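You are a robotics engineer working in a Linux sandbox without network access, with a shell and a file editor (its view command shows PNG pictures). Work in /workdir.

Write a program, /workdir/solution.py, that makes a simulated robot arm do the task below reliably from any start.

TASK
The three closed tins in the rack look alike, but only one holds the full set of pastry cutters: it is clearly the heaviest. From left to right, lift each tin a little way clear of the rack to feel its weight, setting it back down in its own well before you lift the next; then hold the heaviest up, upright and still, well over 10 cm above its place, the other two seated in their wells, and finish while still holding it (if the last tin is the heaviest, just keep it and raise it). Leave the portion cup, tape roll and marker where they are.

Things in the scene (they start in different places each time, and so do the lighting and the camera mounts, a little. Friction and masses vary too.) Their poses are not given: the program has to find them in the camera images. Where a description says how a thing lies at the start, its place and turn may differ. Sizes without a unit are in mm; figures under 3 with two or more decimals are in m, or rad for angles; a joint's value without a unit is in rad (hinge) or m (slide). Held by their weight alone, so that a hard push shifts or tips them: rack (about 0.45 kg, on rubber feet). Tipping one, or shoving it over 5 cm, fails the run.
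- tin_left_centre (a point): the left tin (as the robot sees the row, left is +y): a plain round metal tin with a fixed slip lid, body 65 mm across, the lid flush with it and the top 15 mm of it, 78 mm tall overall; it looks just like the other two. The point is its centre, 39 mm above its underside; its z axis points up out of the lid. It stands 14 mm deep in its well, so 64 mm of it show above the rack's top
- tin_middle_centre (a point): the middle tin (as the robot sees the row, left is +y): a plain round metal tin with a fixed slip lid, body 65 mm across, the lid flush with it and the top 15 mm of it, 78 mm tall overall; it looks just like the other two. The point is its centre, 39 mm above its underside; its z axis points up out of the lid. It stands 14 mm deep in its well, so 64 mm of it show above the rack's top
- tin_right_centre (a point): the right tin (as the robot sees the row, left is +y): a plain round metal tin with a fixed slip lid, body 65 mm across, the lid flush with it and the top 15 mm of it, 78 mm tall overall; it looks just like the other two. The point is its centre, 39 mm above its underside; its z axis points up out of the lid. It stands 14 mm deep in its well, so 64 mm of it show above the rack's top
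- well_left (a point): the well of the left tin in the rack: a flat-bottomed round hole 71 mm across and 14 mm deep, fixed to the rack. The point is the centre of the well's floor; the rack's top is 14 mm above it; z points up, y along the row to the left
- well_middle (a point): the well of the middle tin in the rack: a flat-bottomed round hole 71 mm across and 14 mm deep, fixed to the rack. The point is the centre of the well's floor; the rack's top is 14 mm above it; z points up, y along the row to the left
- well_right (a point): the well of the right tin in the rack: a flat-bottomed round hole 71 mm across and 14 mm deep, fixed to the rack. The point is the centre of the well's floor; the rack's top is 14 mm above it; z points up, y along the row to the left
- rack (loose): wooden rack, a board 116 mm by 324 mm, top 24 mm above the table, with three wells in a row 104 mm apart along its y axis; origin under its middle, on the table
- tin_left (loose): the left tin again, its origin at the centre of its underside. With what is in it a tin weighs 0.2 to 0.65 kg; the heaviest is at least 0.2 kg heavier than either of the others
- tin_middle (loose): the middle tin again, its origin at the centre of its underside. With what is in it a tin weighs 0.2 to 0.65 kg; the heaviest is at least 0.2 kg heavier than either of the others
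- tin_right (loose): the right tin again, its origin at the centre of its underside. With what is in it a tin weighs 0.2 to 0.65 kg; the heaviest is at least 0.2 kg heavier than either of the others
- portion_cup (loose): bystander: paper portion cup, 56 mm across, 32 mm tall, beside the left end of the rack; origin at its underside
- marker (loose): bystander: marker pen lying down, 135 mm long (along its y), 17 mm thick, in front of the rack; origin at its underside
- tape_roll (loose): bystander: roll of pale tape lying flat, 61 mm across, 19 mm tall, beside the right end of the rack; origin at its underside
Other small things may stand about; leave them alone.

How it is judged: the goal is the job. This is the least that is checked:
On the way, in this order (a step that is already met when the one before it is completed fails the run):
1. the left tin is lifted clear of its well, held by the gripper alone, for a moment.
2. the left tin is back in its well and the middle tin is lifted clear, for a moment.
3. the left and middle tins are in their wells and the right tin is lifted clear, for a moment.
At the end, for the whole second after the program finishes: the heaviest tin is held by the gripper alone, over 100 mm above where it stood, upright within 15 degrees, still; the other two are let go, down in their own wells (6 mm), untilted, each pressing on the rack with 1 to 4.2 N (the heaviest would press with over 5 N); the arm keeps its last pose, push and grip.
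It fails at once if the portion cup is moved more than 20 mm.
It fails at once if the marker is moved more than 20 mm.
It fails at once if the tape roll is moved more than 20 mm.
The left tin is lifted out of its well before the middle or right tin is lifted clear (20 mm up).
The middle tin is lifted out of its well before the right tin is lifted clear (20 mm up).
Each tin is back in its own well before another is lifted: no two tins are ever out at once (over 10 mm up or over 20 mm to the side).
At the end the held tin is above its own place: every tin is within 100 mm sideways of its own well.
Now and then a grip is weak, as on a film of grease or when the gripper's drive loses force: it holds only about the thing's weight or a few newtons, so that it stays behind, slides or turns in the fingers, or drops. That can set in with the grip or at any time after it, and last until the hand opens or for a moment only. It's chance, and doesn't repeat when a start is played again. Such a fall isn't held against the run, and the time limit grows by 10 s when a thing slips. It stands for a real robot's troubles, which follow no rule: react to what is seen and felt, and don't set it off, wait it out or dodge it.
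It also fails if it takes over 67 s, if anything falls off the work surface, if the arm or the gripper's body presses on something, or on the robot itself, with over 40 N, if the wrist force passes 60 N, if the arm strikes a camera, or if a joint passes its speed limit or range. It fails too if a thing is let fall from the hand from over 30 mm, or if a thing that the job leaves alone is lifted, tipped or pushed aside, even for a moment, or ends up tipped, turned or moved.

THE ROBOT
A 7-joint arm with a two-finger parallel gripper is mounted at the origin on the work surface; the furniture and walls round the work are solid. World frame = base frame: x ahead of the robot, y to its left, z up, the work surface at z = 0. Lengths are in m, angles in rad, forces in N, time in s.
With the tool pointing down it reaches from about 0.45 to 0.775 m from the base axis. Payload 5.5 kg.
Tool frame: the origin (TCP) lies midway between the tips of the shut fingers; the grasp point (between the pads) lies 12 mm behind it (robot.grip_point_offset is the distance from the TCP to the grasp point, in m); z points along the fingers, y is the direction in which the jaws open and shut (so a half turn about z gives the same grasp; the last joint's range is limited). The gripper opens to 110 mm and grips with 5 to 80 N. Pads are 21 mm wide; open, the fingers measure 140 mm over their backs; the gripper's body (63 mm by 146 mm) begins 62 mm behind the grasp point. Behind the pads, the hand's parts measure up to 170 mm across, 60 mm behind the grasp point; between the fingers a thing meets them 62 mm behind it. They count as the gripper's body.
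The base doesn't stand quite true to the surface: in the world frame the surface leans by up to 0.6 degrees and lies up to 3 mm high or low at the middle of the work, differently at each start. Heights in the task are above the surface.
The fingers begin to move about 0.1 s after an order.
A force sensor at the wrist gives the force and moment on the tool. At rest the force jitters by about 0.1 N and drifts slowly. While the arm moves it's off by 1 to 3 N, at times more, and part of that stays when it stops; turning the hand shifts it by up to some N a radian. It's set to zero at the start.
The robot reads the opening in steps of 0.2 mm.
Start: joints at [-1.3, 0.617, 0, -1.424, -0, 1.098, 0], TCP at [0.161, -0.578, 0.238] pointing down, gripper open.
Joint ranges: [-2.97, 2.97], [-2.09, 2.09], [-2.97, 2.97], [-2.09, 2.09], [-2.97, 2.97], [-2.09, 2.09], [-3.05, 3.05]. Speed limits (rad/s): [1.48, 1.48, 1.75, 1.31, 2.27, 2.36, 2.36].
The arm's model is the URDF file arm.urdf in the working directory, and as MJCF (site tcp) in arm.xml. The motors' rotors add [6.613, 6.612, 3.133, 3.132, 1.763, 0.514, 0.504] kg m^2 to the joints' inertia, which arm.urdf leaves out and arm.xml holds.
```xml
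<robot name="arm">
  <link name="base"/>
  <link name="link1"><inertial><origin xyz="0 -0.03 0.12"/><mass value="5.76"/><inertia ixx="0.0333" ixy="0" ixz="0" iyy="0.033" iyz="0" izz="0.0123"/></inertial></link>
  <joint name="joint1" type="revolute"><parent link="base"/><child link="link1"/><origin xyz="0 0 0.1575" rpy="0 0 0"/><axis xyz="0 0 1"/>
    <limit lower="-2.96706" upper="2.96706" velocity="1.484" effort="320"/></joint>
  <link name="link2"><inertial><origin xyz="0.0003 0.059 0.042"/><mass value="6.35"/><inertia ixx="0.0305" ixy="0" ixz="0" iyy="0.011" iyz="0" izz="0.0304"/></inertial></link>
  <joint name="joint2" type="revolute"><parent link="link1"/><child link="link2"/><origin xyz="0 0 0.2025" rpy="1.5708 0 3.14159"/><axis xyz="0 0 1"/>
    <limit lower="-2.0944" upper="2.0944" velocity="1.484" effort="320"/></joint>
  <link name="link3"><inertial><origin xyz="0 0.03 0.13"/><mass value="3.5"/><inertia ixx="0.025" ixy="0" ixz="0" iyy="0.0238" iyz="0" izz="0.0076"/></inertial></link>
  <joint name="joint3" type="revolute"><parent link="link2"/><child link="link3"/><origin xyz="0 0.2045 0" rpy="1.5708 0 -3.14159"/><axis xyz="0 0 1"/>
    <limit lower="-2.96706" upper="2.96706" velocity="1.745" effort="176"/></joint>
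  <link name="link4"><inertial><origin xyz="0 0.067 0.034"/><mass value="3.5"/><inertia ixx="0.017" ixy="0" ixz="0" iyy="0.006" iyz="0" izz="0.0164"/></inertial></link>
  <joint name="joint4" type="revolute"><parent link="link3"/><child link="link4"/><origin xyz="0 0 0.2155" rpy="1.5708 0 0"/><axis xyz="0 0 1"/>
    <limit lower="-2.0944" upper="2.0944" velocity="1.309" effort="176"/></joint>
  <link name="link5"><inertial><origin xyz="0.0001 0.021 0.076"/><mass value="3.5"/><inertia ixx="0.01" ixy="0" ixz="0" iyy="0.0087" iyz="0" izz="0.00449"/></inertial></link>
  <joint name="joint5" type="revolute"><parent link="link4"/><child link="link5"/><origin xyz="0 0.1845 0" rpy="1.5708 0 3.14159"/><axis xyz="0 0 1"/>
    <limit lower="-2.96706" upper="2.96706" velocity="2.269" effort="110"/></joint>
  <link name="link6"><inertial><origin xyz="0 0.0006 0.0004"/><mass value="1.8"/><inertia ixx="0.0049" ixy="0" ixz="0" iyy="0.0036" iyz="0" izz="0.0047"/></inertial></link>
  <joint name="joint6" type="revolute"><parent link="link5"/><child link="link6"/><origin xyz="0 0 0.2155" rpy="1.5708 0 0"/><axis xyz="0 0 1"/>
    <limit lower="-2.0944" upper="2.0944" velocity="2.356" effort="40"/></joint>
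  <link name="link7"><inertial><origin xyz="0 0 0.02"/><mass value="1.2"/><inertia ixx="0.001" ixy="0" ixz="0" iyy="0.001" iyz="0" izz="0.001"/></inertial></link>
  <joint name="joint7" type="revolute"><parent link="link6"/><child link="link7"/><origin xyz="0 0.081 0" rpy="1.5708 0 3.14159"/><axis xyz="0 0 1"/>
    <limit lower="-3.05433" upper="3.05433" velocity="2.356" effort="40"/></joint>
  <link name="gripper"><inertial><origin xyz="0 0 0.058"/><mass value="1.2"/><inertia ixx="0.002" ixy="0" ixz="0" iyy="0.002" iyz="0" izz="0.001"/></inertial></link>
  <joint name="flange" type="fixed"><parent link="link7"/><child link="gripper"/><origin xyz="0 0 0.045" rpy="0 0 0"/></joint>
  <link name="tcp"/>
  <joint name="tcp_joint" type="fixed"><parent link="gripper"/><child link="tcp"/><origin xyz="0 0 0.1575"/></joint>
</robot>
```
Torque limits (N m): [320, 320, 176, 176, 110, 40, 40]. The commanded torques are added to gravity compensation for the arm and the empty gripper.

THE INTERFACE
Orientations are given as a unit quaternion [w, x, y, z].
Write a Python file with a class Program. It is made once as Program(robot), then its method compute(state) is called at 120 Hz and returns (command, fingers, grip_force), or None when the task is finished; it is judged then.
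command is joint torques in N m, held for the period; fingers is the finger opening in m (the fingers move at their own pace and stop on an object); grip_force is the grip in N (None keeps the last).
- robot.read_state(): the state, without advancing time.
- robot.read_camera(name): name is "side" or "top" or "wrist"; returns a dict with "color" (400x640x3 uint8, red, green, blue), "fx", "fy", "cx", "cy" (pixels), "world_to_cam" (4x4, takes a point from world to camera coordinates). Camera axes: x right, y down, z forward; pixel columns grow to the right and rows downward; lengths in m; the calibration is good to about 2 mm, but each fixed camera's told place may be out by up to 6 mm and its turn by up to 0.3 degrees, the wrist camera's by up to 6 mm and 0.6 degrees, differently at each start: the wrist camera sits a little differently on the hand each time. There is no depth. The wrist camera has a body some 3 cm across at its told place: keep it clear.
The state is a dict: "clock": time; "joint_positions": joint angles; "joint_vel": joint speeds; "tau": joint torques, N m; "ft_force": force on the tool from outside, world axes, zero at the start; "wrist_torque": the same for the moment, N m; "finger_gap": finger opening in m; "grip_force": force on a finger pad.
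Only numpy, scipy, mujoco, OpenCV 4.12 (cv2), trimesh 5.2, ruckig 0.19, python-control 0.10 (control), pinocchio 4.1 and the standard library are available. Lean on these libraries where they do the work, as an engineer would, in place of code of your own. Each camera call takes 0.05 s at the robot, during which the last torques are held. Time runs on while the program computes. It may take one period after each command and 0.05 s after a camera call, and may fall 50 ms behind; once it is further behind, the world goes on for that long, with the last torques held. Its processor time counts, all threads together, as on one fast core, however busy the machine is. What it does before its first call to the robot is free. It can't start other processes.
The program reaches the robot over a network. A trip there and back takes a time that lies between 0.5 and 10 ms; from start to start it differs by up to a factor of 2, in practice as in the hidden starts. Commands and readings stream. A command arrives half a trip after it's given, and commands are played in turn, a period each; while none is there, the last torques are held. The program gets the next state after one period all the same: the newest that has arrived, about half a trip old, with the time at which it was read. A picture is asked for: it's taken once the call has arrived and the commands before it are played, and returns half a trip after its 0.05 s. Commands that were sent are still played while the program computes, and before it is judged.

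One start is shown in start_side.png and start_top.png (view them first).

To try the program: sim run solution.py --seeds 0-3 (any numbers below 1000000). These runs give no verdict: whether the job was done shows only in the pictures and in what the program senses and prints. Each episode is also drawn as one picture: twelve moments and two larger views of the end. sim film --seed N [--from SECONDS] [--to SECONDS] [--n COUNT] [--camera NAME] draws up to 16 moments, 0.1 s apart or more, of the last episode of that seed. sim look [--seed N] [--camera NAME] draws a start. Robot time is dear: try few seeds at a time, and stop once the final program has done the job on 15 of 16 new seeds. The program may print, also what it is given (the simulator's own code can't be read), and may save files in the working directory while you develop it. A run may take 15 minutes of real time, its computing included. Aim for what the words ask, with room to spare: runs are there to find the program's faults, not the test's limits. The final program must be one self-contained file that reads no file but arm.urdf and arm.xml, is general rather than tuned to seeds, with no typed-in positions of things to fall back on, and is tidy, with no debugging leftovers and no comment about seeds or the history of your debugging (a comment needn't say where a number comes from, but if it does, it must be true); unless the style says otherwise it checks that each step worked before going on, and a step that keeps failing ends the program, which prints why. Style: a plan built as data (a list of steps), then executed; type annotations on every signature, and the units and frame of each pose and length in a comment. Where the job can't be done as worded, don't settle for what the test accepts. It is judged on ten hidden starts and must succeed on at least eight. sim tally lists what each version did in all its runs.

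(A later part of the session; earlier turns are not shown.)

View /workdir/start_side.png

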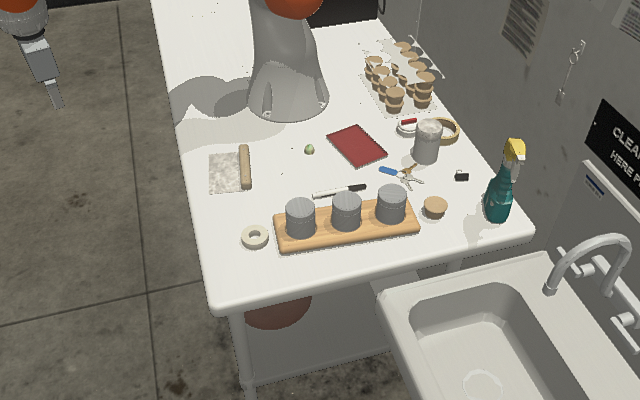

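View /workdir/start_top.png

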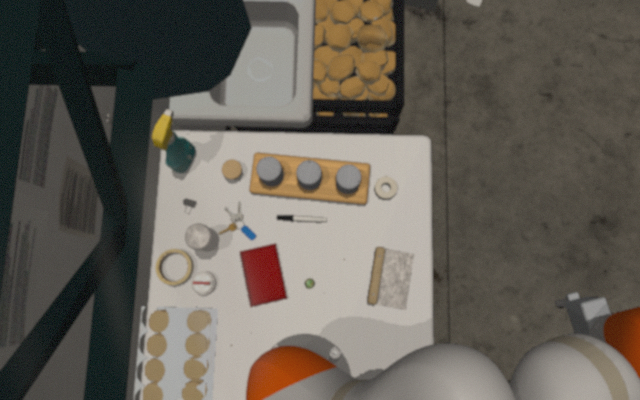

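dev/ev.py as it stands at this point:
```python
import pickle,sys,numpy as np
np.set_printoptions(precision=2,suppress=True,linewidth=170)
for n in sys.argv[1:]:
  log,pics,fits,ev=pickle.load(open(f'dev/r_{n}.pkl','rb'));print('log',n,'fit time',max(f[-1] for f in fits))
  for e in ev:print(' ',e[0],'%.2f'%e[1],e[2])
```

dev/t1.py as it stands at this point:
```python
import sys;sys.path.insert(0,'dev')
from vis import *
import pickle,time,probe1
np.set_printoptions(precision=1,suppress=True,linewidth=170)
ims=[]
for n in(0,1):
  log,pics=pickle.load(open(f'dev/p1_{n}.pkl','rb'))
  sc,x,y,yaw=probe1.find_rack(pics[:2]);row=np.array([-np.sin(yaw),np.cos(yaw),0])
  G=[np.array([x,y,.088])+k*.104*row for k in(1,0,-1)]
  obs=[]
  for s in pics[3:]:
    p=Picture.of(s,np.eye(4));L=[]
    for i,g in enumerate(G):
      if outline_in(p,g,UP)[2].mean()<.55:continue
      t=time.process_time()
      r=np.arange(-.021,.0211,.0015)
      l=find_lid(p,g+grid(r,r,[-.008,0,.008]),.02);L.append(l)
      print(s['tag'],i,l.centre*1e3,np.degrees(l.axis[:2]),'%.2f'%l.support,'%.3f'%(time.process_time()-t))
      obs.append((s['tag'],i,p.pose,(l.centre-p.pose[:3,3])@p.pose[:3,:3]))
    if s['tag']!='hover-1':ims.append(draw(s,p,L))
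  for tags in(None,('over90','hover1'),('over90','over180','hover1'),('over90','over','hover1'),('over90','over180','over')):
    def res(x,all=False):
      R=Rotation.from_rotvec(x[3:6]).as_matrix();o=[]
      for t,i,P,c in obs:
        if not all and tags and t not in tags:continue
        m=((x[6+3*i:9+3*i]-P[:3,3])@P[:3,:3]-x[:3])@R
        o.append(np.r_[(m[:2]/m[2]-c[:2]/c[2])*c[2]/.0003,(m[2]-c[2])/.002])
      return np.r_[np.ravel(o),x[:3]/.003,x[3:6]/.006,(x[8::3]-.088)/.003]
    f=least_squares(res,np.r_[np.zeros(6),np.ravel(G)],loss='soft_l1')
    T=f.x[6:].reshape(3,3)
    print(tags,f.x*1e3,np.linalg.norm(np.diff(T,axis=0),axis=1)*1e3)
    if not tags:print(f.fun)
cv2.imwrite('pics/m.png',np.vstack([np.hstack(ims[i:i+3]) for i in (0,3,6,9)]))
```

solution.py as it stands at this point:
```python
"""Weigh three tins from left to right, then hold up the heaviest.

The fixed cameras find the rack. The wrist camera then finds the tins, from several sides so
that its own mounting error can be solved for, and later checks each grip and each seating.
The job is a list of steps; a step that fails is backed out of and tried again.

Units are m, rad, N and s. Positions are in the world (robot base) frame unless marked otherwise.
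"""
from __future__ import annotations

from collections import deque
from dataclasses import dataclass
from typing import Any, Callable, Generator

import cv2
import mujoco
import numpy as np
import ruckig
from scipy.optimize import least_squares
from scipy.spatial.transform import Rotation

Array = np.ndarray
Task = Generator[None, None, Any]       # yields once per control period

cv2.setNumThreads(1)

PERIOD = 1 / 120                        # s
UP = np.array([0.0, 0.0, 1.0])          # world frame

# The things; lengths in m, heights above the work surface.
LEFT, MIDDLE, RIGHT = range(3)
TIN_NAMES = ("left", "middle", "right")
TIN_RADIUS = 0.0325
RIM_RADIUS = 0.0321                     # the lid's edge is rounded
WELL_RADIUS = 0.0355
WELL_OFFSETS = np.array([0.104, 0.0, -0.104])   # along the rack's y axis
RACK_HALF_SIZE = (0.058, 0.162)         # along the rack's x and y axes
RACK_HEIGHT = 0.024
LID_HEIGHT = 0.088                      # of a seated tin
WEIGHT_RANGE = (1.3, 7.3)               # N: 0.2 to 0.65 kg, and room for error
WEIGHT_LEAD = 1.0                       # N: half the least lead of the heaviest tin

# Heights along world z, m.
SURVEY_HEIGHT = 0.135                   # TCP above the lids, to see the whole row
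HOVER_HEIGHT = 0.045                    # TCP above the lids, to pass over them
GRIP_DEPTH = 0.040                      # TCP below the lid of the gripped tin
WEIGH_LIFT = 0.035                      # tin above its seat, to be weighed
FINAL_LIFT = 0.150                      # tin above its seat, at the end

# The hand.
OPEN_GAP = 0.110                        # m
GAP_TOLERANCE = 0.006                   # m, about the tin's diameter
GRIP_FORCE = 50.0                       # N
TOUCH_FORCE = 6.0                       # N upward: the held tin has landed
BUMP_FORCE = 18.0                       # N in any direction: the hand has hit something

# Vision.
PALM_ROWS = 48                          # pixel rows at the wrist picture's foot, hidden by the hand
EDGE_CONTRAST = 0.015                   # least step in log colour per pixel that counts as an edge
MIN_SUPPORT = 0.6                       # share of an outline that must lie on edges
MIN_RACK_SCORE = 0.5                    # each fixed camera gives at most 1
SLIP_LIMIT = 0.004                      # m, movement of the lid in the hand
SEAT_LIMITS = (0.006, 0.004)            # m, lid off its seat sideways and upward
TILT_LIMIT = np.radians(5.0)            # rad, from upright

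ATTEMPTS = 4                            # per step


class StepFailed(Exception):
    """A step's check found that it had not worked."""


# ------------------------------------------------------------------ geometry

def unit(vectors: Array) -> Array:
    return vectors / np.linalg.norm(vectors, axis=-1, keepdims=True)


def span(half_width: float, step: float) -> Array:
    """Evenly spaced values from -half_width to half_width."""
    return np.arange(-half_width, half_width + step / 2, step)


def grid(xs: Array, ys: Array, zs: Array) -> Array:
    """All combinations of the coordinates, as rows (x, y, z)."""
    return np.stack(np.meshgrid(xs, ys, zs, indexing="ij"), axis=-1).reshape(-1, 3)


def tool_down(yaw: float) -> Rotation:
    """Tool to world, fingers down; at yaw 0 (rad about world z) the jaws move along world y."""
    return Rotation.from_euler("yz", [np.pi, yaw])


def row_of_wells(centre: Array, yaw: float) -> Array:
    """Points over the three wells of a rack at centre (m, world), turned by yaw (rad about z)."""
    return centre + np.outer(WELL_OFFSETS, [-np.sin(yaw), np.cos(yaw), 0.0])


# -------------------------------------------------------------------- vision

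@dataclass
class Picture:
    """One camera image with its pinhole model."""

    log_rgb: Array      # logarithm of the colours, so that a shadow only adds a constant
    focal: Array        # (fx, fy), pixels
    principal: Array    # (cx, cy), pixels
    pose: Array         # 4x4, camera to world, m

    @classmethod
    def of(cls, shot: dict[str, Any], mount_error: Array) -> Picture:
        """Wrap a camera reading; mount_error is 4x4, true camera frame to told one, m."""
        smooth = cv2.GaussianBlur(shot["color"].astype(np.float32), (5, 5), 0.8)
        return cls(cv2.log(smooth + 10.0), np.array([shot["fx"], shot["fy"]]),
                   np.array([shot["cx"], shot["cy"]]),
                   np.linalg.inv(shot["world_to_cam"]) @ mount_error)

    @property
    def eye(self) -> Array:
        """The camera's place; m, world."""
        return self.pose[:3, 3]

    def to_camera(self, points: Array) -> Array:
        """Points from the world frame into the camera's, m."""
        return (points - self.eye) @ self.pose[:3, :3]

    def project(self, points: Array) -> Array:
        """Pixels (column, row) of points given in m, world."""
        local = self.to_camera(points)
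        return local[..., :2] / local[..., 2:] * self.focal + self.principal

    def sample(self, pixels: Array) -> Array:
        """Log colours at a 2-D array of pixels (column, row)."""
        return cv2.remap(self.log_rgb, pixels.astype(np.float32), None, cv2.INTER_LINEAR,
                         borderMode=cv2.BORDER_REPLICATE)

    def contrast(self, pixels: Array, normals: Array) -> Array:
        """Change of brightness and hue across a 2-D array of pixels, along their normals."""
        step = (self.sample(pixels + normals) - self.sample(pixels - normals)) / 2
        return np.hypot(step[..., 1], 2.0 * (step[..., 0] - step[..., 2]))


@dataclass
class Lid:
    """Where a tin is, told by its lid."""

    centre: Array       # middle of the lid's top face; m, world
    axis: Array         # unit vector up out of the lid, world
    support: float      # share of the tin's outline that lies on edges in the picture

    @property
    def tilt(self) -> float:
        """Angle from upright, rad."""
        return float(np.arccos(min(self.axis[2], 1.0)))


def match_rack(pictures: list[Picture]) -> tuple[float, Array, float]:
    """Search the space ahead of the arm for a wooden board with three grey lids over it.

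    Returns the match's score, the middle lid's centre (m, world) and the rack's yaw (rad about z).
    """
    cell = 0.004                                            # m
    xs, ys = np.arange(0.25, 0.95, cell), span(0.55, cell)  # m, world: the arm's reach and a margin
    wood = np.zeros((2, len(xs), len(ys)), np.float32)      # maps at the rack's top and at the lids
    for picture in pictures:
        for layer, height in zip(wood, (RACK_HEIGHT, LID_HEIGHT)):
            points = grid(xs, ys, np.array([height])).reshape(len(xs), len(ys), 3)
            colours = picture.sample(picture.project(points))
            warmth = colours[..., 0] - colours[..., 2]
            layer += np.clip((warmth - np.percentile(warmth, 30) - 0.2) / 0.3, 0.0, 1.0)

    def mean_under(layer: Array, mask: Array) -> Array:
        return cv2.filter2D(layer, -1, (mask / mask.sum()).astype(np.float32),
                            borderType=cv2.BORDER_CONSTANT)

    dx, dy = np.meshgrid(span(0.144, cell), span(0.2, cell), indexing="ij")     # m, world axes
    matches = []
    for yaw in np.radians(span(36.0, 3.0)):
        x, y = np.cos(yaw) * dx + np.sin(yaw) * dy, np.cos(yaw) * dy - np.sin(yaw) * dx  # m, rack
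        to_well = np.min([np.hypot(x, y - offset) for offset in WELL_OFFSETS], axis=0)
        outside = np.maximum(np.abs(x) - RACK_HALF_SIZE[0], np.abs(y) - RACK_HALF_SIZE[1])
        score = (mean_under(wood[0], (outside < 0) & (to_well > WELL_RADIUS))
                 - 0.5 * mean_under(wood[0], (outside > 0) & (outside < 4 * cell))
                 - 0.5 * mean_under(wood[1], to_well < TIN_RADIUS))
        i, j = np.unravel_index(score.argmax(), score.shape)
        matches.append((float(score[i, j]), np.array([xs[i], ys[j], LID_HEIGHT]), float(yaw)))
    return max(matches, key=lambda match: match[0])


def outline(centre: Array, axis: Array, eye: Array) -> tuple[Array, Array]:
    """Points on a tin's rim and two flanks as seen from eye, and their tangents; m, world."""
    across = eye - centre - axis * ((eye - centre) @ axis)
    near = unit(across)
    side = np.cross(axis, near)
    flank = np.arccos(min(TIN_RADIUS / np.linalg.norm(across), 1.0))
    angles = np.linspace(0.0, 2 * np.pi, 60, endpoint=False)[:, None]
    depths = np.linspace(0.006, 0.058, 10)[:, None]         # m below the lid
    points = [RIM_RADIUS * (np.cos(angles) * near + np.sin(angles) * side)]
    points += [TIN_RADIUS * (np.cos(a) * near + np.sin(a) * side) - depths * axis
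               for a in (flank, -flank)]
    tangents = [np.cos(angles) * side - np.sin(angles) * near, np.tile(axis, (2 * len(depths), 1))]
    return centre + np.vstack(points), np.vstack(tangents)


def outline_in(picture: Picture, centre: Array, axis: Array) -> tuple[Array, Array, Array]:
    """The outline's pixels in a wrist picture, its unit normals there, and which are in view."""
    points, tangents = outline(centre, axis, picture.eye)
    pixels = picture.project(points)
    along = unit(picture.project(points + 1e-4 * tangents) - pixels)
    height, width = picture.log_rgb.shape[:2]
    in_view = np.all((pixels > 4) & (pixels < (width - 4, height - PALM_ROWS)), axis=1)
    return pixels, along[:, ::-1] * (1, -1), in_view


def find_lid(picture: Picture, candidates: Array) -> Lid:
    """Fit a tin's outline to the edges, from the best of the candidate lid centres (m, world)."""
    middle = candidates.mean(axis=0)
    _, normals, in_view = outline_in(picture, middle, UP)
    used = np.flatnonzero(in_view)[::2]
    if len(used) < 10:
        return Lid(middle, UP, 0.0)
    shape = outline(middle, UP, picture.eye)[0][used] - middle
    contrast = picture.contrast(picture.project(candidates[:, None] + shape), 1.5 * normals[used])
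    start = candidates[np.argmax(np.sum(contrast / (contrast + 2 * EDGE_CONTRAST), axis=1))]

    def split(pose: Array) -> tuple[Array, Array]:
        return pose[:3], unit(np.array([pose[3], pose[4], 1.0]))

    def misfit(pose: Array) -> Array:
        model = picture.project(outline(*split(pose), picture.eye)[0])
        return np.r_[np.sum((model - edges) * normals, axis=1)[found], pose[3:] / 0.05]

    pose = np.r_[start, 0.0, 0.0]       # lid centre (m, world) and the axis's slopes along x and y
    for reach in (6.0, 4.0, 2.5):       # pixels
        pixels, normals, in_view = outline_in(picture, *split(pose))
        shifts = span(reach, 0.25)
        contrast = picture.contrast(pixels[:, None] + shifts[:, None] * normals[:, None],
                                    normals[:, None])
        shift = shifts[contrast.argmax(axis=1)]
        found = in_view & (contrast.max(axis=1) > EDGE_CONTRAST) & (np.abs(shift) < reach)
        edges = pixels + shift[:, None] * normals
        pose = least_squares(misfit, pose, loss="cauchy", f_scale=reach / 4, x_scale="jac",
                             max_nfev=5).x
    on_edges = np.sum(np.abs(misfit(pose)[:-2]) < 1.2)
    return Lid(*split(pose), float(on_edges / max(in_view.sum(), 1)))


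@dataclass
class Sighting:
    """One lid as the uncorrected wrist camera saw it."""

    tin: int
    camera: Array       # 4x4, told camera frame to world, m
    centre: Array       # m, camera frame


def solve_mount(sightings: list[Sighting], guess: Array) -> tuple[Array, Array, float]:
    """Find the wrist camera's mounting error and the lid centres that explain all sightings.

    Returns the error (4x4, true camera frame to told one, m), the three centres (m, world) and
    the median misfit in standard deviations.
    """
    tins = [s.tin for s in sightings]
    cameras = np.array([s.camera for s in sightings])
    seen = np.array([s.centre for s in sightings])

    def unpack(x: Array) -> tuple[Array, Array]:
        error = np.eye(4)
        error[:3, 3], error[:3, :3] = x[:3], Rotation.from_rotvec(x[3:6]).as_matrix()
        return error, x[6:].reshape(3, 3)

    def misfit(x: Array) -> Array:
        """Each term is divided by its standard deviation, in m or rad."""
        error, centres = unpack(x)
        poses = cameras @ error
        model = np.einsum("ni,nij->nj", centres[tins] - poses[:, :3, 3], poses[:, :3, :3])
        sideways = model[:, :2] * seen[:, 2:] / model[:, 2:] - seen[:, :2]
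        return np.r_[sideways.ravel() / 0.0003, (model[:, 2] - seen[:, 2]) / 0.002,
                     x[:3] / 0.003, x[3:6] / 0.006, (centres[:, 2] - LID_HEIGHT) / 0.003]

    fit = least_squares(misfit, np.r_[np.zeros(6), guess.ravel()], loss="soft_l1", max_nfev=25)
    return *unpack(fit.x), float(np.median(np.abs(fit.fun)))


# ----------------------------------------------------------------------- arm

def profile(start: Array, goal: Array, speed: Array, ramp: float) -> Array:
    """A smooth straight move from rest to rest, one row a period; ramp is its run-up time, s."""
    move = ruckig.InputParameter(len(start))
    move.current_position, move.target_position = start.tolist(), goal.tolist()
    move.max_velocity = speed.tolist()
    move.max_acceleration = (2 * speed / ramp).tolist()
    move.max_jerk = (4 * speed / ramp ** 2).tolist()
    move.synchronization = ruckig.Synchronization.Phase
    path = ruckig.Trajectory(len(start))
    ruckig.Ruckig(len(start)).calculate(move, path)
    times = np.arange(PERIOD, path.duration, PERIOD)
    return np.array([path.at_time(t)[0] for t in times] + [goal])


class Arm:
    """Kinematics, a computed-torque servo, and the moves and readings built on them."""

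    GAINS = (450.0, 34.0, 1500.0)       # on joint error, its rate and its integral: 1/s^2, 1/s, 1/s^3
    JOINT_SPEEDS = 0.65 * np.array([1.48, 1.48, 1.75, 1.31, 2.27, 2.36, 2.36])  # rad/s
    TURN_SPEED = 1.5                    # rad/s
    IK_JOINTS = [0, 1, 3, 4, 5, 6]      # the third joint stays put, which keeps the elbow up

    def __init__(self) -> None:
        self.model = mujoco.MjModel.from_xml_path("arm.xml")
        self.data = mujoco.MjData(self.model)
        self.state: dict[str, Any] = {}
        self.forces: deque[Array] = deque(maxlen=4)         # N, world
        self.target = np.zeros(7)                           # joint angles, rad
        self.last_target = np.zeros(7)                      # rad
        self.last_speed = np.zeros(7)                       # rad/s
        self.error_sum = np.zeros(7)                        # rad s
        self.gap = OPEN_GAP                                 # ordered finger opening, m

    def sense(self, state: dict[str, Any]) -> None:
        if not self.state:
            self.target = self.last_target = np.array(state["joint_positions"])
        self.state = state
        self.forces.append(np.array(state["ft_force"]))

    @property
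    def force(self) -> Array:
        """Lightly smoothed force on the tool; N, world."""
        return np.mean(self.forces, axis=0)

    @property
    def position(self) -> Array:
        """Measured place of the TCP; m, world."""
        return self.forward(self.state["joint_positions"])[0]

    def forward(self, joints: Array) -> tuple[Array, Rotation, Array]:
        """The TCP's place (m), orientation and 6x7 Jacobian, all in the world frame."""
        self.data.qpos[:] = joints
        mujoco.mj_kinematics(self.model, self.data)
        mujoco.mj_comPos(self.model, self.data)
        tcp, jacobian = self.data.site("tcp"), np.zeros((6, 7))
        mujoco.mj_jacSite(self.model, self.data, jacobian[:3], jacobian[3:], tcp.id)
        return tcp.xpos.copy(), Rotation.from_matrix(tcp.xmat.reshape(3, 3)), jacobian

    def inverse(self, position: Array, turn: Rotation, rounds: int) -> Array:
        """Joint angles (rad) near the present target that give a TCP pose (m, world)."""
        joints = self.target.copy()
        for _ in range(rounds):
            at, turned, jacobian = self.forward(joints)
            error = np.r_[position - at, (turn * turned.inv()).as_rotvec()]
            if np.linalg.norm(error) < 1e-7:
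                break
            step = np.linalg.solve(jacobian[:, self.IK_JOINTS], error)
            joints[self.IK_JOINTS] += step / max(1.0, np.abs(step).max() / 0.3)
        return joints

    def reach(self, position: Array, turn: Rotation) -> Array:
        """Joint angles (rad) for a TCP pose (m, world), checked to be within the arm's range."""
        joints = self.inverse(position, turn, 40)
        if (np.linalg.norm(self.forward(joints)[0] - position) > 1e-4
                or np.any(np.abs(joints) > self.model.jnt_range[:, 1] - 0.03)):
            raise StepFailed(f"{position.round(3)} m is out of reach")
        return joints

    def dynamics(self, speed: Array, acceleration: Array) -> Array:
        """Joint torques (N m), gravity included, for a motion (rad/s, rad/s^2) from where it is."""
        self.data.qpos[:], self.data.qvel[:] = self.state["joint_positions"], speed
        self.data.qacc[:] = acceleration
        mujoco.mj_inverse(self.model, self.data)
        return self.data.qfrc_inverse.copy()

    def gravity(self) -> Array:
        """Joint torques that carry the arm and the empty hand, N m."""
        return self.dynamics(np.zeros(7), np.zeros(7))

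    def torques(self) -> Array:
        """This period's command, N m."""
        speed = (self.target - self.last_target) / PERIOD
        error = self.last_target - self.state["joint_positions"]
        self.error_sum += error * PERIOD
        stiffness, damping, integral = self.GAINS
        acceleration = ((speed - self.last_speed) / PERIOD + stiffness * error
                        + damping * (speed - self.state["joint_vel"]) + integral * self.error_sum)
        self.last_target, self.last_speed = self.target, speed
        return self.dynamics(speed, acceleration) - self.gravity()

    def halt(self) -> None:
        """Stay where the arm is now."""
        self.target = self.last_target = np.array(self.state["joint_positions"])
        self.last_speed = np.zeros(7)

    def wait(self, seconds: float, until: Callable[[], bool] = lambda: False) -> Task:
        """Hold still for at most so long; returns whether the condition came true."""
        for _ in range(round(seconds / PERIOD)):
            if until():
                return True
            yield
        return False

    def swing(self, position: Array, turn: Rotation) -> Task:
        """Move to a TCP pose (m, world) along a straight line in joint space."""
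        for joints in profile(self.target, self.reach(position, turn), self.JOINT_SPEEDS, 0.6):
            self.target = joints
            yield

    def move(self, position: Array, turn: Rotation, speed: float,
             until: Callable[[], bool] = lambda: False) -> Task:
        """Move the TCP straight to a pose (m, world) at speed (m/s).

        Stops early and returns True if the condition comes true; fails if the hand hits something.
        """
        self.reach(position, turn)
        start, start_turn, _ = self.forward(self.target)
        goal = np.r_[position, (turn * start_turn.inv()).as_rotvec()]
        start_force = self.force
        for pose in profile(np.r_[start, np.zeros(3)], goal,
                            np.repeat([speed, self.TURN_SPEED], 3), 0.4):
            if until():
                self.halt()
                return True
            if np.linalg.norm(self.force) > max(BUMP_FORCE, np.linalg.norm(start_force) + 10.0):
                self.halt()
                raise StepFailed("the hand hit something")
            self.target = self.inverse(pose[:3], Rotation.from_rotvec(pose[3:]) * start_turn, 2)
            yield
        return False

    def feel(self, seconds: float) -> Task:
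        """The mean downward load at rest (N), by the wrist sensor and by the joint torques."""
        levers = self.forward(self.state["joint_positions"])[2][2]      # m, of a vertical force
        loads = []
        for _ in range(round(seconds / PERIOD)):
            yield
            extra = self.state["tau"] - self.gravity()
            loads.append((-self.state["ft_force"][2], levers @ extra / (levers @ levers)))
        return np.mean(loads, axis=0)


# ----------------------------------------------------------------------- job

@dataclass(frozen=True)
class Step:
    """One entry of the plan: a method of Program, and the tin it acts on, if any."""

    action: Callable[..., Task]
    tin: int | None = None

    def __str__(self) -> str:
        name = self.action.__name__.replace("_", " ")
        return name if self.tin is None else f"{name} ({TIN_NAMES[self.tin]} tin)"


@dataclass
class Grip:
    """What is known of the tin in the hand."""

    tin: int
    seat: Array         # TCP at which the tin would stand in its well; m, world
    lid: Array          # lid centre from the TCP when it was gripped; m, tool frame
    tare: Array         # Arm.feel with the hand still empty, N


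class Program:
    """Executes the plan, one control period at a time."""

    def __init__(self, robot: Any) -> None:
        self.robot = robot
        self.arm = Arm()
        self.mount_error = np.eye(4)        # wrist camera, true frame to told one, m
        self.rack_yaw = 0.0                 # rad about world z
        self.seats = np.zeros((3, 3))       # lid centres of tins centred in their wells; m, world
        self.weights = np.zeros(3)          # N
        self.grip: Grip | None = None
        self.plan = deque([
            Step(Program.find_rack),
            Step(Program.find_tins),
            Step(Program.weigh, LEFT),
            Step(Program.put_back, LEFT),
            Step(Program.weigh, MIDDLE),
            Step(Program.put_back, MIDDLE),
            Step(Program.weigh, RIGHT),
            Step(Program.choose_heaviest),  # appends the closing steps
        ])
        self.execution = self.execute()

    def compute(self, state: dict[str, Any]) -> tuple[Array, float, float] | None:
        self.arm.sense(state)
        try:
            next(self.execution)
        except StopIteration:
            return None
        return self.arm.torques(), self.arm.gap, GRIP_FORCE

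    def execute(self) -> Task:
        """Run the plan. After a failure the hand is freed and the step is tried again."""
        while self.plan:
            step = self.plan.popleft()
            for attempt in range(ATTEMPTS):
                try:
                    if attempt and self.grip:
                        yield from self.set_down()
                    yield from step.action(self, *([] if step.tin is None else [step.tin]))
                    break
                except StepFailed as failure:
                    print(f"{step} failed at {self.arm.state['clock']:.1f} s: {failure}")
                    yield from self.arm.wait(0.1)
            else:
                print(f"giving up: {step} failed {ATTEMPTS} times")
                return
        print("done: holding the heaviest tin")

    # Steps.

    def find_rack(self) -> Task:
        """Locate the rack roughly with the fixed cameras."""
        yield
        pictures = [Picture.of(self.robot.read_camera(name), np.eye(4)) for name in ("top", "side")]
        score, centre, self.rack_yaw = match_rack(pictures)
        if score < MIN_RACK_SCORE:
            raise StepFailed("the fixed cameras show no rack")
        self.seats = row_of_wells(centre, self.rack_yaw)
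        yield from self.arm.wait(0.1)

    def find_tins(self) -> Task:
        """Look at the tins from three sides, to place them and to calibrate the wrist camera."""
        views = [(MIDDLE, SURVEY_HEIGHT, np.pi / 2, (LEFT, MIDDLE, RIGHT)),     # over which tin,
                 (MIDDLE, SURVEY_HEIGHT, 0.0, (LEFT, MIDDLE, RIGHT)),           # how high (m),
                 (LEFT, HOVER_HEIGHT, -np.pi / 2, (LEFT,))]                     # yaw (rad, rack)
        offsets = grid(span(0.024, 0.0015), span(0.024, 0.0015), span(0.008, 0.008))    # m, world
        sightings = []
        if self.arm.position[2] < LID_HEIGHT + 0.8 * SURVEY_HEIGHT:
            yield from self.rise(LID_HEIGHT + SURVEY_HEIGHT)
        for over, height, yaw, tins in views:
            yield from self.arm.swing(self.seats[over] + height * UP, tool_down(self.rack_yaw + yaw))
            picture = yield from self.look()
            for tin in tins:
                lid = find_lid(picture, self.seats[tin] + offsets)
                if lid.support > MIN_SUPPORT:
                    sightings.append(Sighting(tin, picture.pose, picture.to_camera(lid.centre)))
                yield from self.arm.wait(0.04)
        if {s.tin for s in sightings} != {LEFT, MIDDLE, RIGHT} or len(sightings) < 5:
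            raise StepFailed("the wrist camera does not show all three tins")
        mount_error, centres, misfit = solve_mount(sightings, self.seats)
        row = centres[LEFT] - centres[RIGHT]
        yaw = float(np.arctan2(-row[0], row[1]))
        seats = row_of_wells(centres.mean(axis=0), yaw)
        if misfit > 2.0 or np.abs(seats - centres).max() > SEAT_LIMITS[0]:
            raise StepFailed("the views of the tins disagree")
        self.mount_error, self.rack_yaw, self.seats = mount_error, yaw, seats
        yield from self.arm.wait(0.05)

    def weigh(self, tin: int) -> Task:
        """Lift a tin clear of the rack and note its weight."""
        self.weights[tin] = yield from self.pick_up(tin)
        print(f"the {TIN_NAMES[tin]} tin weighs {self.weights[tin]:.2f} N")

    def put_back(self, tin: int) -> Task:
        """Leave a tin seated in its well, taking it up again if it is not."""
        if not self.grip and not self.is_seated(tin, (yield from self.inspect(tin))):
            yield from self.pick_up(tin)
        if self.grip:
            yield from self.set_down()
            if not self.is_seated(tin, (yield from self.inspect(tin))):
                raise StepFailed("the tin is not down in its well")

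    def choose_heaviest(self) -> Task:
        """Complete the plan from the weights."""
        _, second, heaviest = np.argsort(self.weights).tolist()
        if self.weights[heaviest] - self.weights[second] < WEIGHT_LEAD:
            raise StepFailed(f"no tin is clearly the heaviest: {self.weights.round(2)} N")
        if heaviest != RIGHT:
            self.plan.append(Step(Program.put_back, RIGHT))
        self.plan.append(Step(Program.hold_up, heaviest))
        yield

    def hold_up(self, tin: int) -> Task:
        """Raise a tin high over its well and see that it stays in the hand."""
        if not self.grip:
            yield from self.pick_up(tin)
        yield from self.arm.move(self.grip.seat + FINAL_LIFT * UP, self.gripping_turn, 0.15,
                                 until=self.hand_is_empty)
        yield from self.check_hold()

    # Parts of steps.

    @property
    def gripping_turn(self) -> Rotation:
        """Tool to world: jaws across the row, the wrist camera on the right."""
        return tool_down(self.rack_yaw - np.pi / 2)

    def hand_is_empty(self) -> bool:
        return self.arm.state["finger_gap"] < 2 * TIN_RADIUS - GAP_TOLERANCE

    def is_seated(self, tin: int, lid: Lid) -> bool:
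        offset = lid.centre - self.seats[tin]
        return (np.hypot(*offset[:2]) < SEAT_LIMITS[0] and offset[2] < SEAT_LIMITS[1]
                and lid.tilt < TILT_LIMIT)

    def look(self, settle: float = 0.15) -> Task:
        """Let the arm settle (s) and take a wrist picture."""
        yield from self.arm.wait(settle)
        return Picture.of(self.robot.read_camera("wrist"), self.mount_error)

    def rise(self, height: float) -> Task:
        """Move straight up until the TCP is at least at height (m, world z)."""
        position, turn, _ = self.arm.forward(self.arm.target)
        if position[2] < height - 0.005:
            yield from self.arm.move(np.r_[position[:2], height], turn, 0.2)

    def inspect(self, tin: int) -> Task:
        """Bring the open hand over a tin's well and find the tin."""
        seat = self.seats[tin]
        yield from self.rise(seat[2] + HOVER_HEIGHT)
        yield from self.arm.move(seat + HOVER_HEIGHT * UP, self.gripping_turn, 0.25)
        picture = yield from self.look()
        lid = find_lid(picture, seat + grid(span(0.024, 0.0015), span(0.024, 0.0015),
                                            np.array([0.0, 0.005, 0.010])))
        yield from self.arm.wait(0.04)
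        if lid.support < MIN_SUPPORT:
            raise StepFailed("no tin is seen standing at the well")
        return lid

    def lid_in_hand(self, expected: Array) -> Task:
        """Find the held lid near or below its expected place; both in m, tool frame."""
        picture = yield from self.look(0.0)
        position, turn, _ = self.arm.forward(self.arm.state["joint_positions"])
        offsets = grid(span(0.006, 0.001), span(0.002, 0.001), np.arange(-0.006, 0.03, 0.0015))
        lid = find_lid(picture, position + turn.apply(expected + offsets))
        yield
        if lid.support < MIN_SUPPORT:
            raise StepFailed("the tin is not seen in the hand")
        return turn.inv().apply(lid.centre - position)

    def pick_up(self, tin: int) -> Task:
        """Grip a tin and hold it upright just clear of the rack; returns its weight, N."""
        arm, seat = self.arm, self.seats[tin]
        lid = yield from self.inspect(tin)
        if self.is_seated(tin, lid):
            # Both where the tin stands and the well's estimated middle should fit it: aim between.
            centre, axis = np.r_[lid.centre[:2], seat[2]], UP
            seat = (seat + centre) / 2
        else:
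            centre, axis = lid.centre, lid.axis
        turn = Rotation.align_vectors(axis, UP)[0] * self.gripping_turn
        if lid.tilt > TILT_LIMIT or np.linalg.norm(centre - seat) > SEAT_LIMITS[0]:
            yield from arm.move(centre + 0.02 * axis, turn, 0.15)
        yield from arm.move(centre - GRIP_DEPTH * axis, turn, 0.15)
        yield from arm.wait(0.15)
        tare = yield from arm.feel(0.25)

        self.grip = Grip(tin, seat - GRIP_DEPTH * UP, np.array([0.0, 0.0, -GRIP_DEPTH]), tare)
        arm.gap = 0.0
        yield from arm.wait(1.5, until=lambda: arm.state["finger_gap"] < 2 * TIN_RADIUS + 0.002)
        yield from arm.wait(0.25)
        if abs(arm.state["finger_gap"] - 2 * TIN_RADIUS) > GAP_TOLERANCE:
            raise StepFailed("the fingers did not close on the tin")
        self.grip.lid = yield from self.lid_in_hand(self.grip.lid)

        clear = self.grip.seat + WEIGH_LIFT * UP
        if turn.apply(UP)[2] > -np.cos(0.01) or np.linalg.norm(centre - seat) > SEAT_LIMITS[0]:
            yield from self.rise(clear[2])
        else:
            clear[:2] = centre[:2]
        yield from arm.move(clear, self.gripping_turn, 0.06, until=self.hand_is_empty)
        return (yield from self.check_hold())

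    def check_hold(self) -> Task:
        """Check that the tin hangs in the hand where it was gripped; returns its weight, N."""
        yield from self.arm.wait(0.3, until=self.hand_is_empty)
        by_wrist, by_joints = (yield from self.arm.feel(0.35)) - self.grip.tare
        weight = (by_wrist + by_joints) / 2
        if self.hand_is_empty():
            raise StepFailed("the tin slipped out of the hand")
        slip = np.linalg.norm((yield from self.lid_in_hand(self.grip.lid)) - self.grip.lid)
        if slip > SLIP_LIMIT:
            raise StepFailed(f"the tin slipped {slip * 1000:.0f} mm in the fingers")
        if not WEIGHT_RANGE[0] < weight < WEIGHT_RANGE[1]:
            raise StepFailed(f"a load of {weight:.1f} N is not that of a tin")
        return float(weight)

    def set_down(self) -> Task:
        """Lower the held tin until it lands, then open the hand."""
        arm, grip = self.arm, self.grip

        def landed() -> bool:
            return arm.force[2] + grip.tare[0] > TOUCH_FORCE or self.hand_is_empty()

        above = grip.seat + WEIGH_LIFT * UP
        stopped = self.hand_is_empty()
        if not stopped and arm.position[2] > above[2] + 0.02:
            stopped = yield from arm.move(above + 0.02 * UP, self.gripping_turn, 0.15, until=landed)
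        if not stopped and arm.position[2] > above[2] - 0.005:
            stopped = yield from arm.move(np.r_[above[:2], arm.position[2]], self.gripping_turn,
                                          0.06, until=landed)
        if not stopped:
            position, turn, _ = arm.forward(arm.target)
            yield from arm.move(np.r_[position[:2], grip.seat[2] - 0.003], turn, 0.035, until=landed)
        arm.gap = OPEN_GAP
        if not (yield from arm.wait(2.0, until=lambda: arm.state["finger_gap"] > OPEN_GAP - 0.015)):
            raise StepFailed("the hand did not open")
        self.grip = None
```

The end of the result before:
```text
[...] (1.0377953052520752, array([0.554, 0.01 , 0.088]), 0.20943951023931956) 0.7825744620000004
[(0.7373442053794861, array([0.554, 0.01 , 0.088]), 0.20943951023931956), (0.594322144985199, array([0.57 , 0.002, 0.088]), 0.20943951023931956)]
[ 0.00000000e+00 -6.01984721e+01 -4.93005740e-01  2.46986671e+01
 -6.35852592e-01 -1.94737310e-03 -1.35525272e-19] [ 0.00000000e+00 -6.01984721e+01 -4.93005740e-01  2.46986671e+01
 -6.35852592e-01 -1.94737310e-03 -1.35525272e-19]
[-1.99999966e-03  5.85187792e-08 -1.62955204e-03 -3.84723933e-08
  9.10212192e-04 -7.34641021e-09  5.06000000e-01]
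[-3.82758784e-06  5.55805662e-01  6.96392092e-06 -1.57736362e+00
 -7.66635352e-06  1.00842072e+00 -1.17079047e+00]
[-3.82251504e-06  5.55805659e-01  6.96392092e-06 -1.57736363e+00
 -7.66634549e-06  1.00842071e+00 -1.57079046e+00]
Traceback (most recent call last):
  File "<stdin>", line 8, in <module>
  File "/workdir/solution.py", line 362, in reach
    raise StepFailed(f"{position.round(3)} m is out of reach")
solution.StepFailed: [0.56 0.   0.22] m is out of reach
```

```bash
cd /workdir; python - <<'E'
s=open('solution.py').read()
def rep(a,b):
    global s
    assert s.count(a)==1,a
    s=s.replace(a,b)
rep('''    def mean_under(layer: Array, mask: Array) -> Array:
        return cv2.filter2D(layer, -1, (mask / mask.sum()).astype(np.float32),
                            borderType=cv2.BORDER_CONSTANT)
''','''    def mean_under(layer: Array, mask: Array) -> Array:
        return cv2.matchTemplate(layer, (mask / mask.sum()).astype(np.float32), cv2.TM_CCORR)
''')
rep('''        i, j = np.unravel_index(score.argmax(), score.shape)
        matches.append((float(score[i, j]), np.array([xs[i], ys[j], LID_HEIGHT]), float(yaw)))
''','''        i, j = np.unravel_index(score.argmax(), score.shape)
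        centre = np.array([xs[i] - dx[0, 0], ys[j] - dy[0, 0], LID_HEIGHT])
        matches.append((float(score[i, j]), centre, float(yaw)))
''')
rep('''    def inverse(self, position: Array, turn: Rotation, rounds: int) -> Array:
        """Joint angles (rad) near the present target that give a TCP pose (m, world)."""
        joints = self.target.copy()
''','''    def inverse(self, position: Array, turn: Rotation, guess: Array, rounds: int) -> Array:
        """Joint angles near the guess (rad) that give a TCP pose (m, world)."""
        joints = guess.copy()
''')
rep('''        joints = self.inverse(position, turn, 40)
''','''        facing = np.r_[np.arctan2(position[1], position[0]), self.target[1:6], 0.0]
        joints = self.inverse(position, turn, facing, 40)
''')
rep('''self.inverse(pose[:3], Rotation.from_rotvec(pose[3:]) * start_turn, 2)''','''self.inverse(pose[:3], Rotation.from_rotvec(pose[3:]) * start_turn,
                                       self.target, 2)''')
rep('''        self.seats = row_of_wells(centre, self.rack_yaw)
        yield from self.arm.wait(0.1)
''','''        self.seats = row_of_wells(centre, self.rack_yaw)
        yield from self.arm.wait(0.05)
        self.arm.halt()     # it may have drifted during the search
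''')
open('solution.py','w').write(s)
E
python - <<'E'
import solution as S,pickle,numpy as np,time
for n in(0,1):
  log,pics=pickle.load(open(f'dev/p1_{n}.pkl','rb'))
  t=time.process_time();print(S.match_rack([S.Picture.of(p,np.eye(4)) for p in pics[:2]]),time.process_time()-t)
a=S.Arm();a.sense(log[0])
for yaw in(-.6,0,.6):
  for k in(-1,1): print(a.reach(np.array([.66,.1,.22]),S.tool_down(k*np.pi/2+yaw)).round(2))
t=time.process_time();print(len(S.profile(np.zeros(6),np.r_[0,0,.1,0,0,0],np.ones(6)*.2,.4)),len(S.profile(np.zeros(6),np.zeros(6),np.ones(6)*.2,.4)),time.process_time()-t)
print(S.Rotation.align_vectors(S.UP,S.UP)[0].as_rotvec(),S.Rotation.align_vectors(S.unit(np.array([.1,0,1])),S.UP)[0].as_rotvec())
E
python dev/mk.py dev/logged.py && sim run dev/logged.py --seeds 3-5 && python dev/ev.py 0 1 2
```

```text
(1.2106558084487915, array([ 0.518, -0.018,  0.088]), -0.20943951023931956) 0.22006060599999988
(1.037795066833496, array([0.554, 0.01 , 0.088]), 0.20943951023931956) 0.11866432199999988
[ 0.15  0.79  0.   -1.17 -0.    1.18  2.32]
[ 0.15  0.79  0.   -1.17 -0.    1.18 -0.82]
[ 0.15  0.79  0.   -1.17 -0.    1.18  1.72]
[ 0.15  0.79  0.   -1.17 -0.    1.18 -1.42]
[ 0.15  0.79  0.   -1.17 -0.    1.18  1.12]
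[ 0.15  0.79  0.   -1.17 -0.    1.18 -2.02]
108 1 0.0023408549999999195
[0. 0. 0.] [0.         0.09966865 0.        ]
seed 3: ran (21.76 s, 0.33 s of it while the program computed)
  peaks (forces smoothed over 0.04 s; joint_speed as a share of its limit): {'wrist_N': 9.48, 'joint_speed': 0.65}
  printed:
      rack 1.08 [ 0.582 -0.042  0.088] 0.05
      mount 7 [-0.1  0.6 -0.5] fit 0.21 coarse err 5.7 spacing [105.6 104. ]
    weigh (left tin) failed at 9.1 s: the tin is not seen in the hand
    weigh (left tin) failed at 12.7 s: the tin is not seen in the hand
    weigh (left tin) failed at 16.7 s: the tin is not seen in the hand
    weigh (left tin) failed at 20.3 s: the tin is not seen in the hand
    giving up: weigh (left tin) failed 4 times
      log 0
seed 4: ran (66.19 s, 0.28 s of it while the program computed)
  peaks (forces smoothed over 0.04 s; joint_speed as a share of its limit): {'wrist_N': 20.18, 'joint_speed': 0.65}
  printed:
      rack 1.28 [ 0.538 -0.066  0.088] -0.21
      mount 6 [ 0.   1.3 -2.5] fit 0.22 coarse err 5.4 spacing [103.8 104.7]
    the left tin weighs 5.59 N
    weigh (middle tin) failed at 18.0 s: the tin is not seen in the hand
    weigh (middle tin) failed at 24.5 s: the tin is not seen in the hand
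    the middle tin weighs 2.62 N
    the right tin weighs 3.27 N
    hold up (left tin) failed at 46.5 s: the tin is not seen in the hand
    hold up (left tin) failed at 54.8 s: the tin is not seen in the hand
    done: holding the heaviest tin
      log 2
seed 5: ran (21.54 s, 0.33 s of it while the program computed)
  peaks (forces smoothed over 0.04 s; joint_speed as a share of its limit): {'wrist_N': 9.37, 'joint_speed': 0.65}
  printed:
      rack 1.32 [ 0.546 -0.054  0.088] -0.1
      mount 7 [-2.2  3.7 -3.1] fit 0.24 coarse err 2.3 spacing [103.  105.3]
    weigh (left tin) failed at 9.0 s: the tin is not seen in the hand
    weigh (left tin) failed at 12.6 s: the tin is not seen in the hand
    weigh (left tin) failed at 16.1 s: the tin is not seen in the hand
    weigh (left tin) failed at 20.1 s: the tin is not seen in the hand
    giving up: weigh (left tin) failed 4 times
      log 1
seed 3 drawn, picture: /workdir/pics/film_6_3.png
seed 4 drawn, picture: /workdir/pics/film_6_4.png
seed 5 drawn, picture: /workdir/pics/film_6_5.png
3 run
log 0 fit time 0.12369905499999989
  seat 7.12 [-0.42  0.92  0.31  1.55  0.85]
  feel 8.50 [0.44 0.1 ]
  seat 10.74 [-0.47  1.04  0.05  1.62  0.84]
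  feel 12.11 [0.57 0.12]
  seat 14.73 [-0.63  0.62  0.3   0.84  0.82]
  feel 16.10 [0.18 0.12]
  seat 18.33 [-0.87  0.56  0.36  0.89  0.81]
  feel 19.70 [0.07 0.12]
log 1 fit time 0.15184844300000022
  seat 7.05 [ 0.1  -0.38  1.26  0.62  0.93]
  feel 8.43 [-0.02  0.07]
  seat 10.61 [ 0.28 -0.47  1.36  0.44  0.91]
  feel 11.98 [-0.12  0.06]
  seat 14.19 [ 0.49 -0.46  1.45  0.59  0.93]
  feel 15.56 [0.07 0.04]
  seat 18.15 [ 0.7  -0.5   1.28  0.33  0.91]
  feel 19.52 [-0.2   0.04]
log 2 fit time 0.0919243030000001
  seat 6.85 [-0.11  0.38 -0.68  1.64  0.9 ]
  feel 8.22 [0.34 0.01]
  hand 8.78 [ -1.6   -0.39 -26.58   0.67]
  feel 10.42 [5.84 5.69]
  hand 10.48 [ -1.71  -0.49 -27.24   0.63]
  seat 13.28 [-0.15  0.   -0.52  1.5   0.94]
  seat 14.32 [ 0.43  0.59 -0.63  1.54  0.91]
  feel 15.69 [-0.03  0.01]
  hand 16.25 [ -1.74  -0.47 -27.89   0.63]
  feel 17.89 [2.3  2.39]
  seat 20.88 [ 0.23  0.15 -0.58  1.31  0.93]
  feel 22.25 [-0.42  0.01]
  hand 22.81 [ -1.66  -0.45 -27.97   0.68]
  feel 24.45 [2.49 2.4 ]
  seat 27.38 [ 0.19  0.13 -0.64  1.52  0.93]
  feel 28.74 [-0.13 -0.01]
  hand 29.30 [ -1.67  -0.47 -27.54   0.66]
  feel 30.94 [2.7  2.39]
  hand 31.01 [ -1.49  -0.49 -26.63   0.62]
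  seat 33.75 [ 0.18 -0.02 -0.67  1.54  0.9 ]
  seat 34.80 [-0.47  1.27 -0.27  1.53  0.93]
  feel 36.17 [-0.13 -0.02]
  hand 36.74 [ -2.22  -0.56 -30.67   0.61]
  feel 38.38 [3.36 3.03]
  hand 38.44 [ -1.44  -0.49 -26.8    0.66]
  seat 41.36 [-0.2   0.64 -0.21  1.8   0.94]
  seat 42.83 [-0.14  0.02 -0.5   1.48  0.93]
  feel 44.19 [ 0.26 -0.03]
  hand 44.75 [ -1.66  -0.47 -27.76   0.68]
  feel 46.39 [5.66 5.69]
  seat 49.24 [-0.09  0.05 -0.7   1.44  0.91]
  feel 50.61 [0.24 0.01]
  hand 51.17 [ -1.27  -0.36 -25.59   0.67]
  feel 52.82 [5.81 5.71]
  hand 52.88 [ -1.93  -0.51 -28.75   0.6 ]
  feel 54.69 [5.98 5.59]
  seat 59.09 [-0.03  0.07 -0.63  1.88  0.91]
  feel 60.47 [-0.09  0.01]
  hand 61.02 [ -1.75  -0.48 -27.43   0.68]
  feel 62.67 [5.9  5.68]
  hand 62.73 [ -2.07  -0.61 -29.14   0.6 ]
  feel 64.54 [5.56 5.6 ]
  hand 64.61 [ -1.62  -0.42 -27.15   0.65]
```

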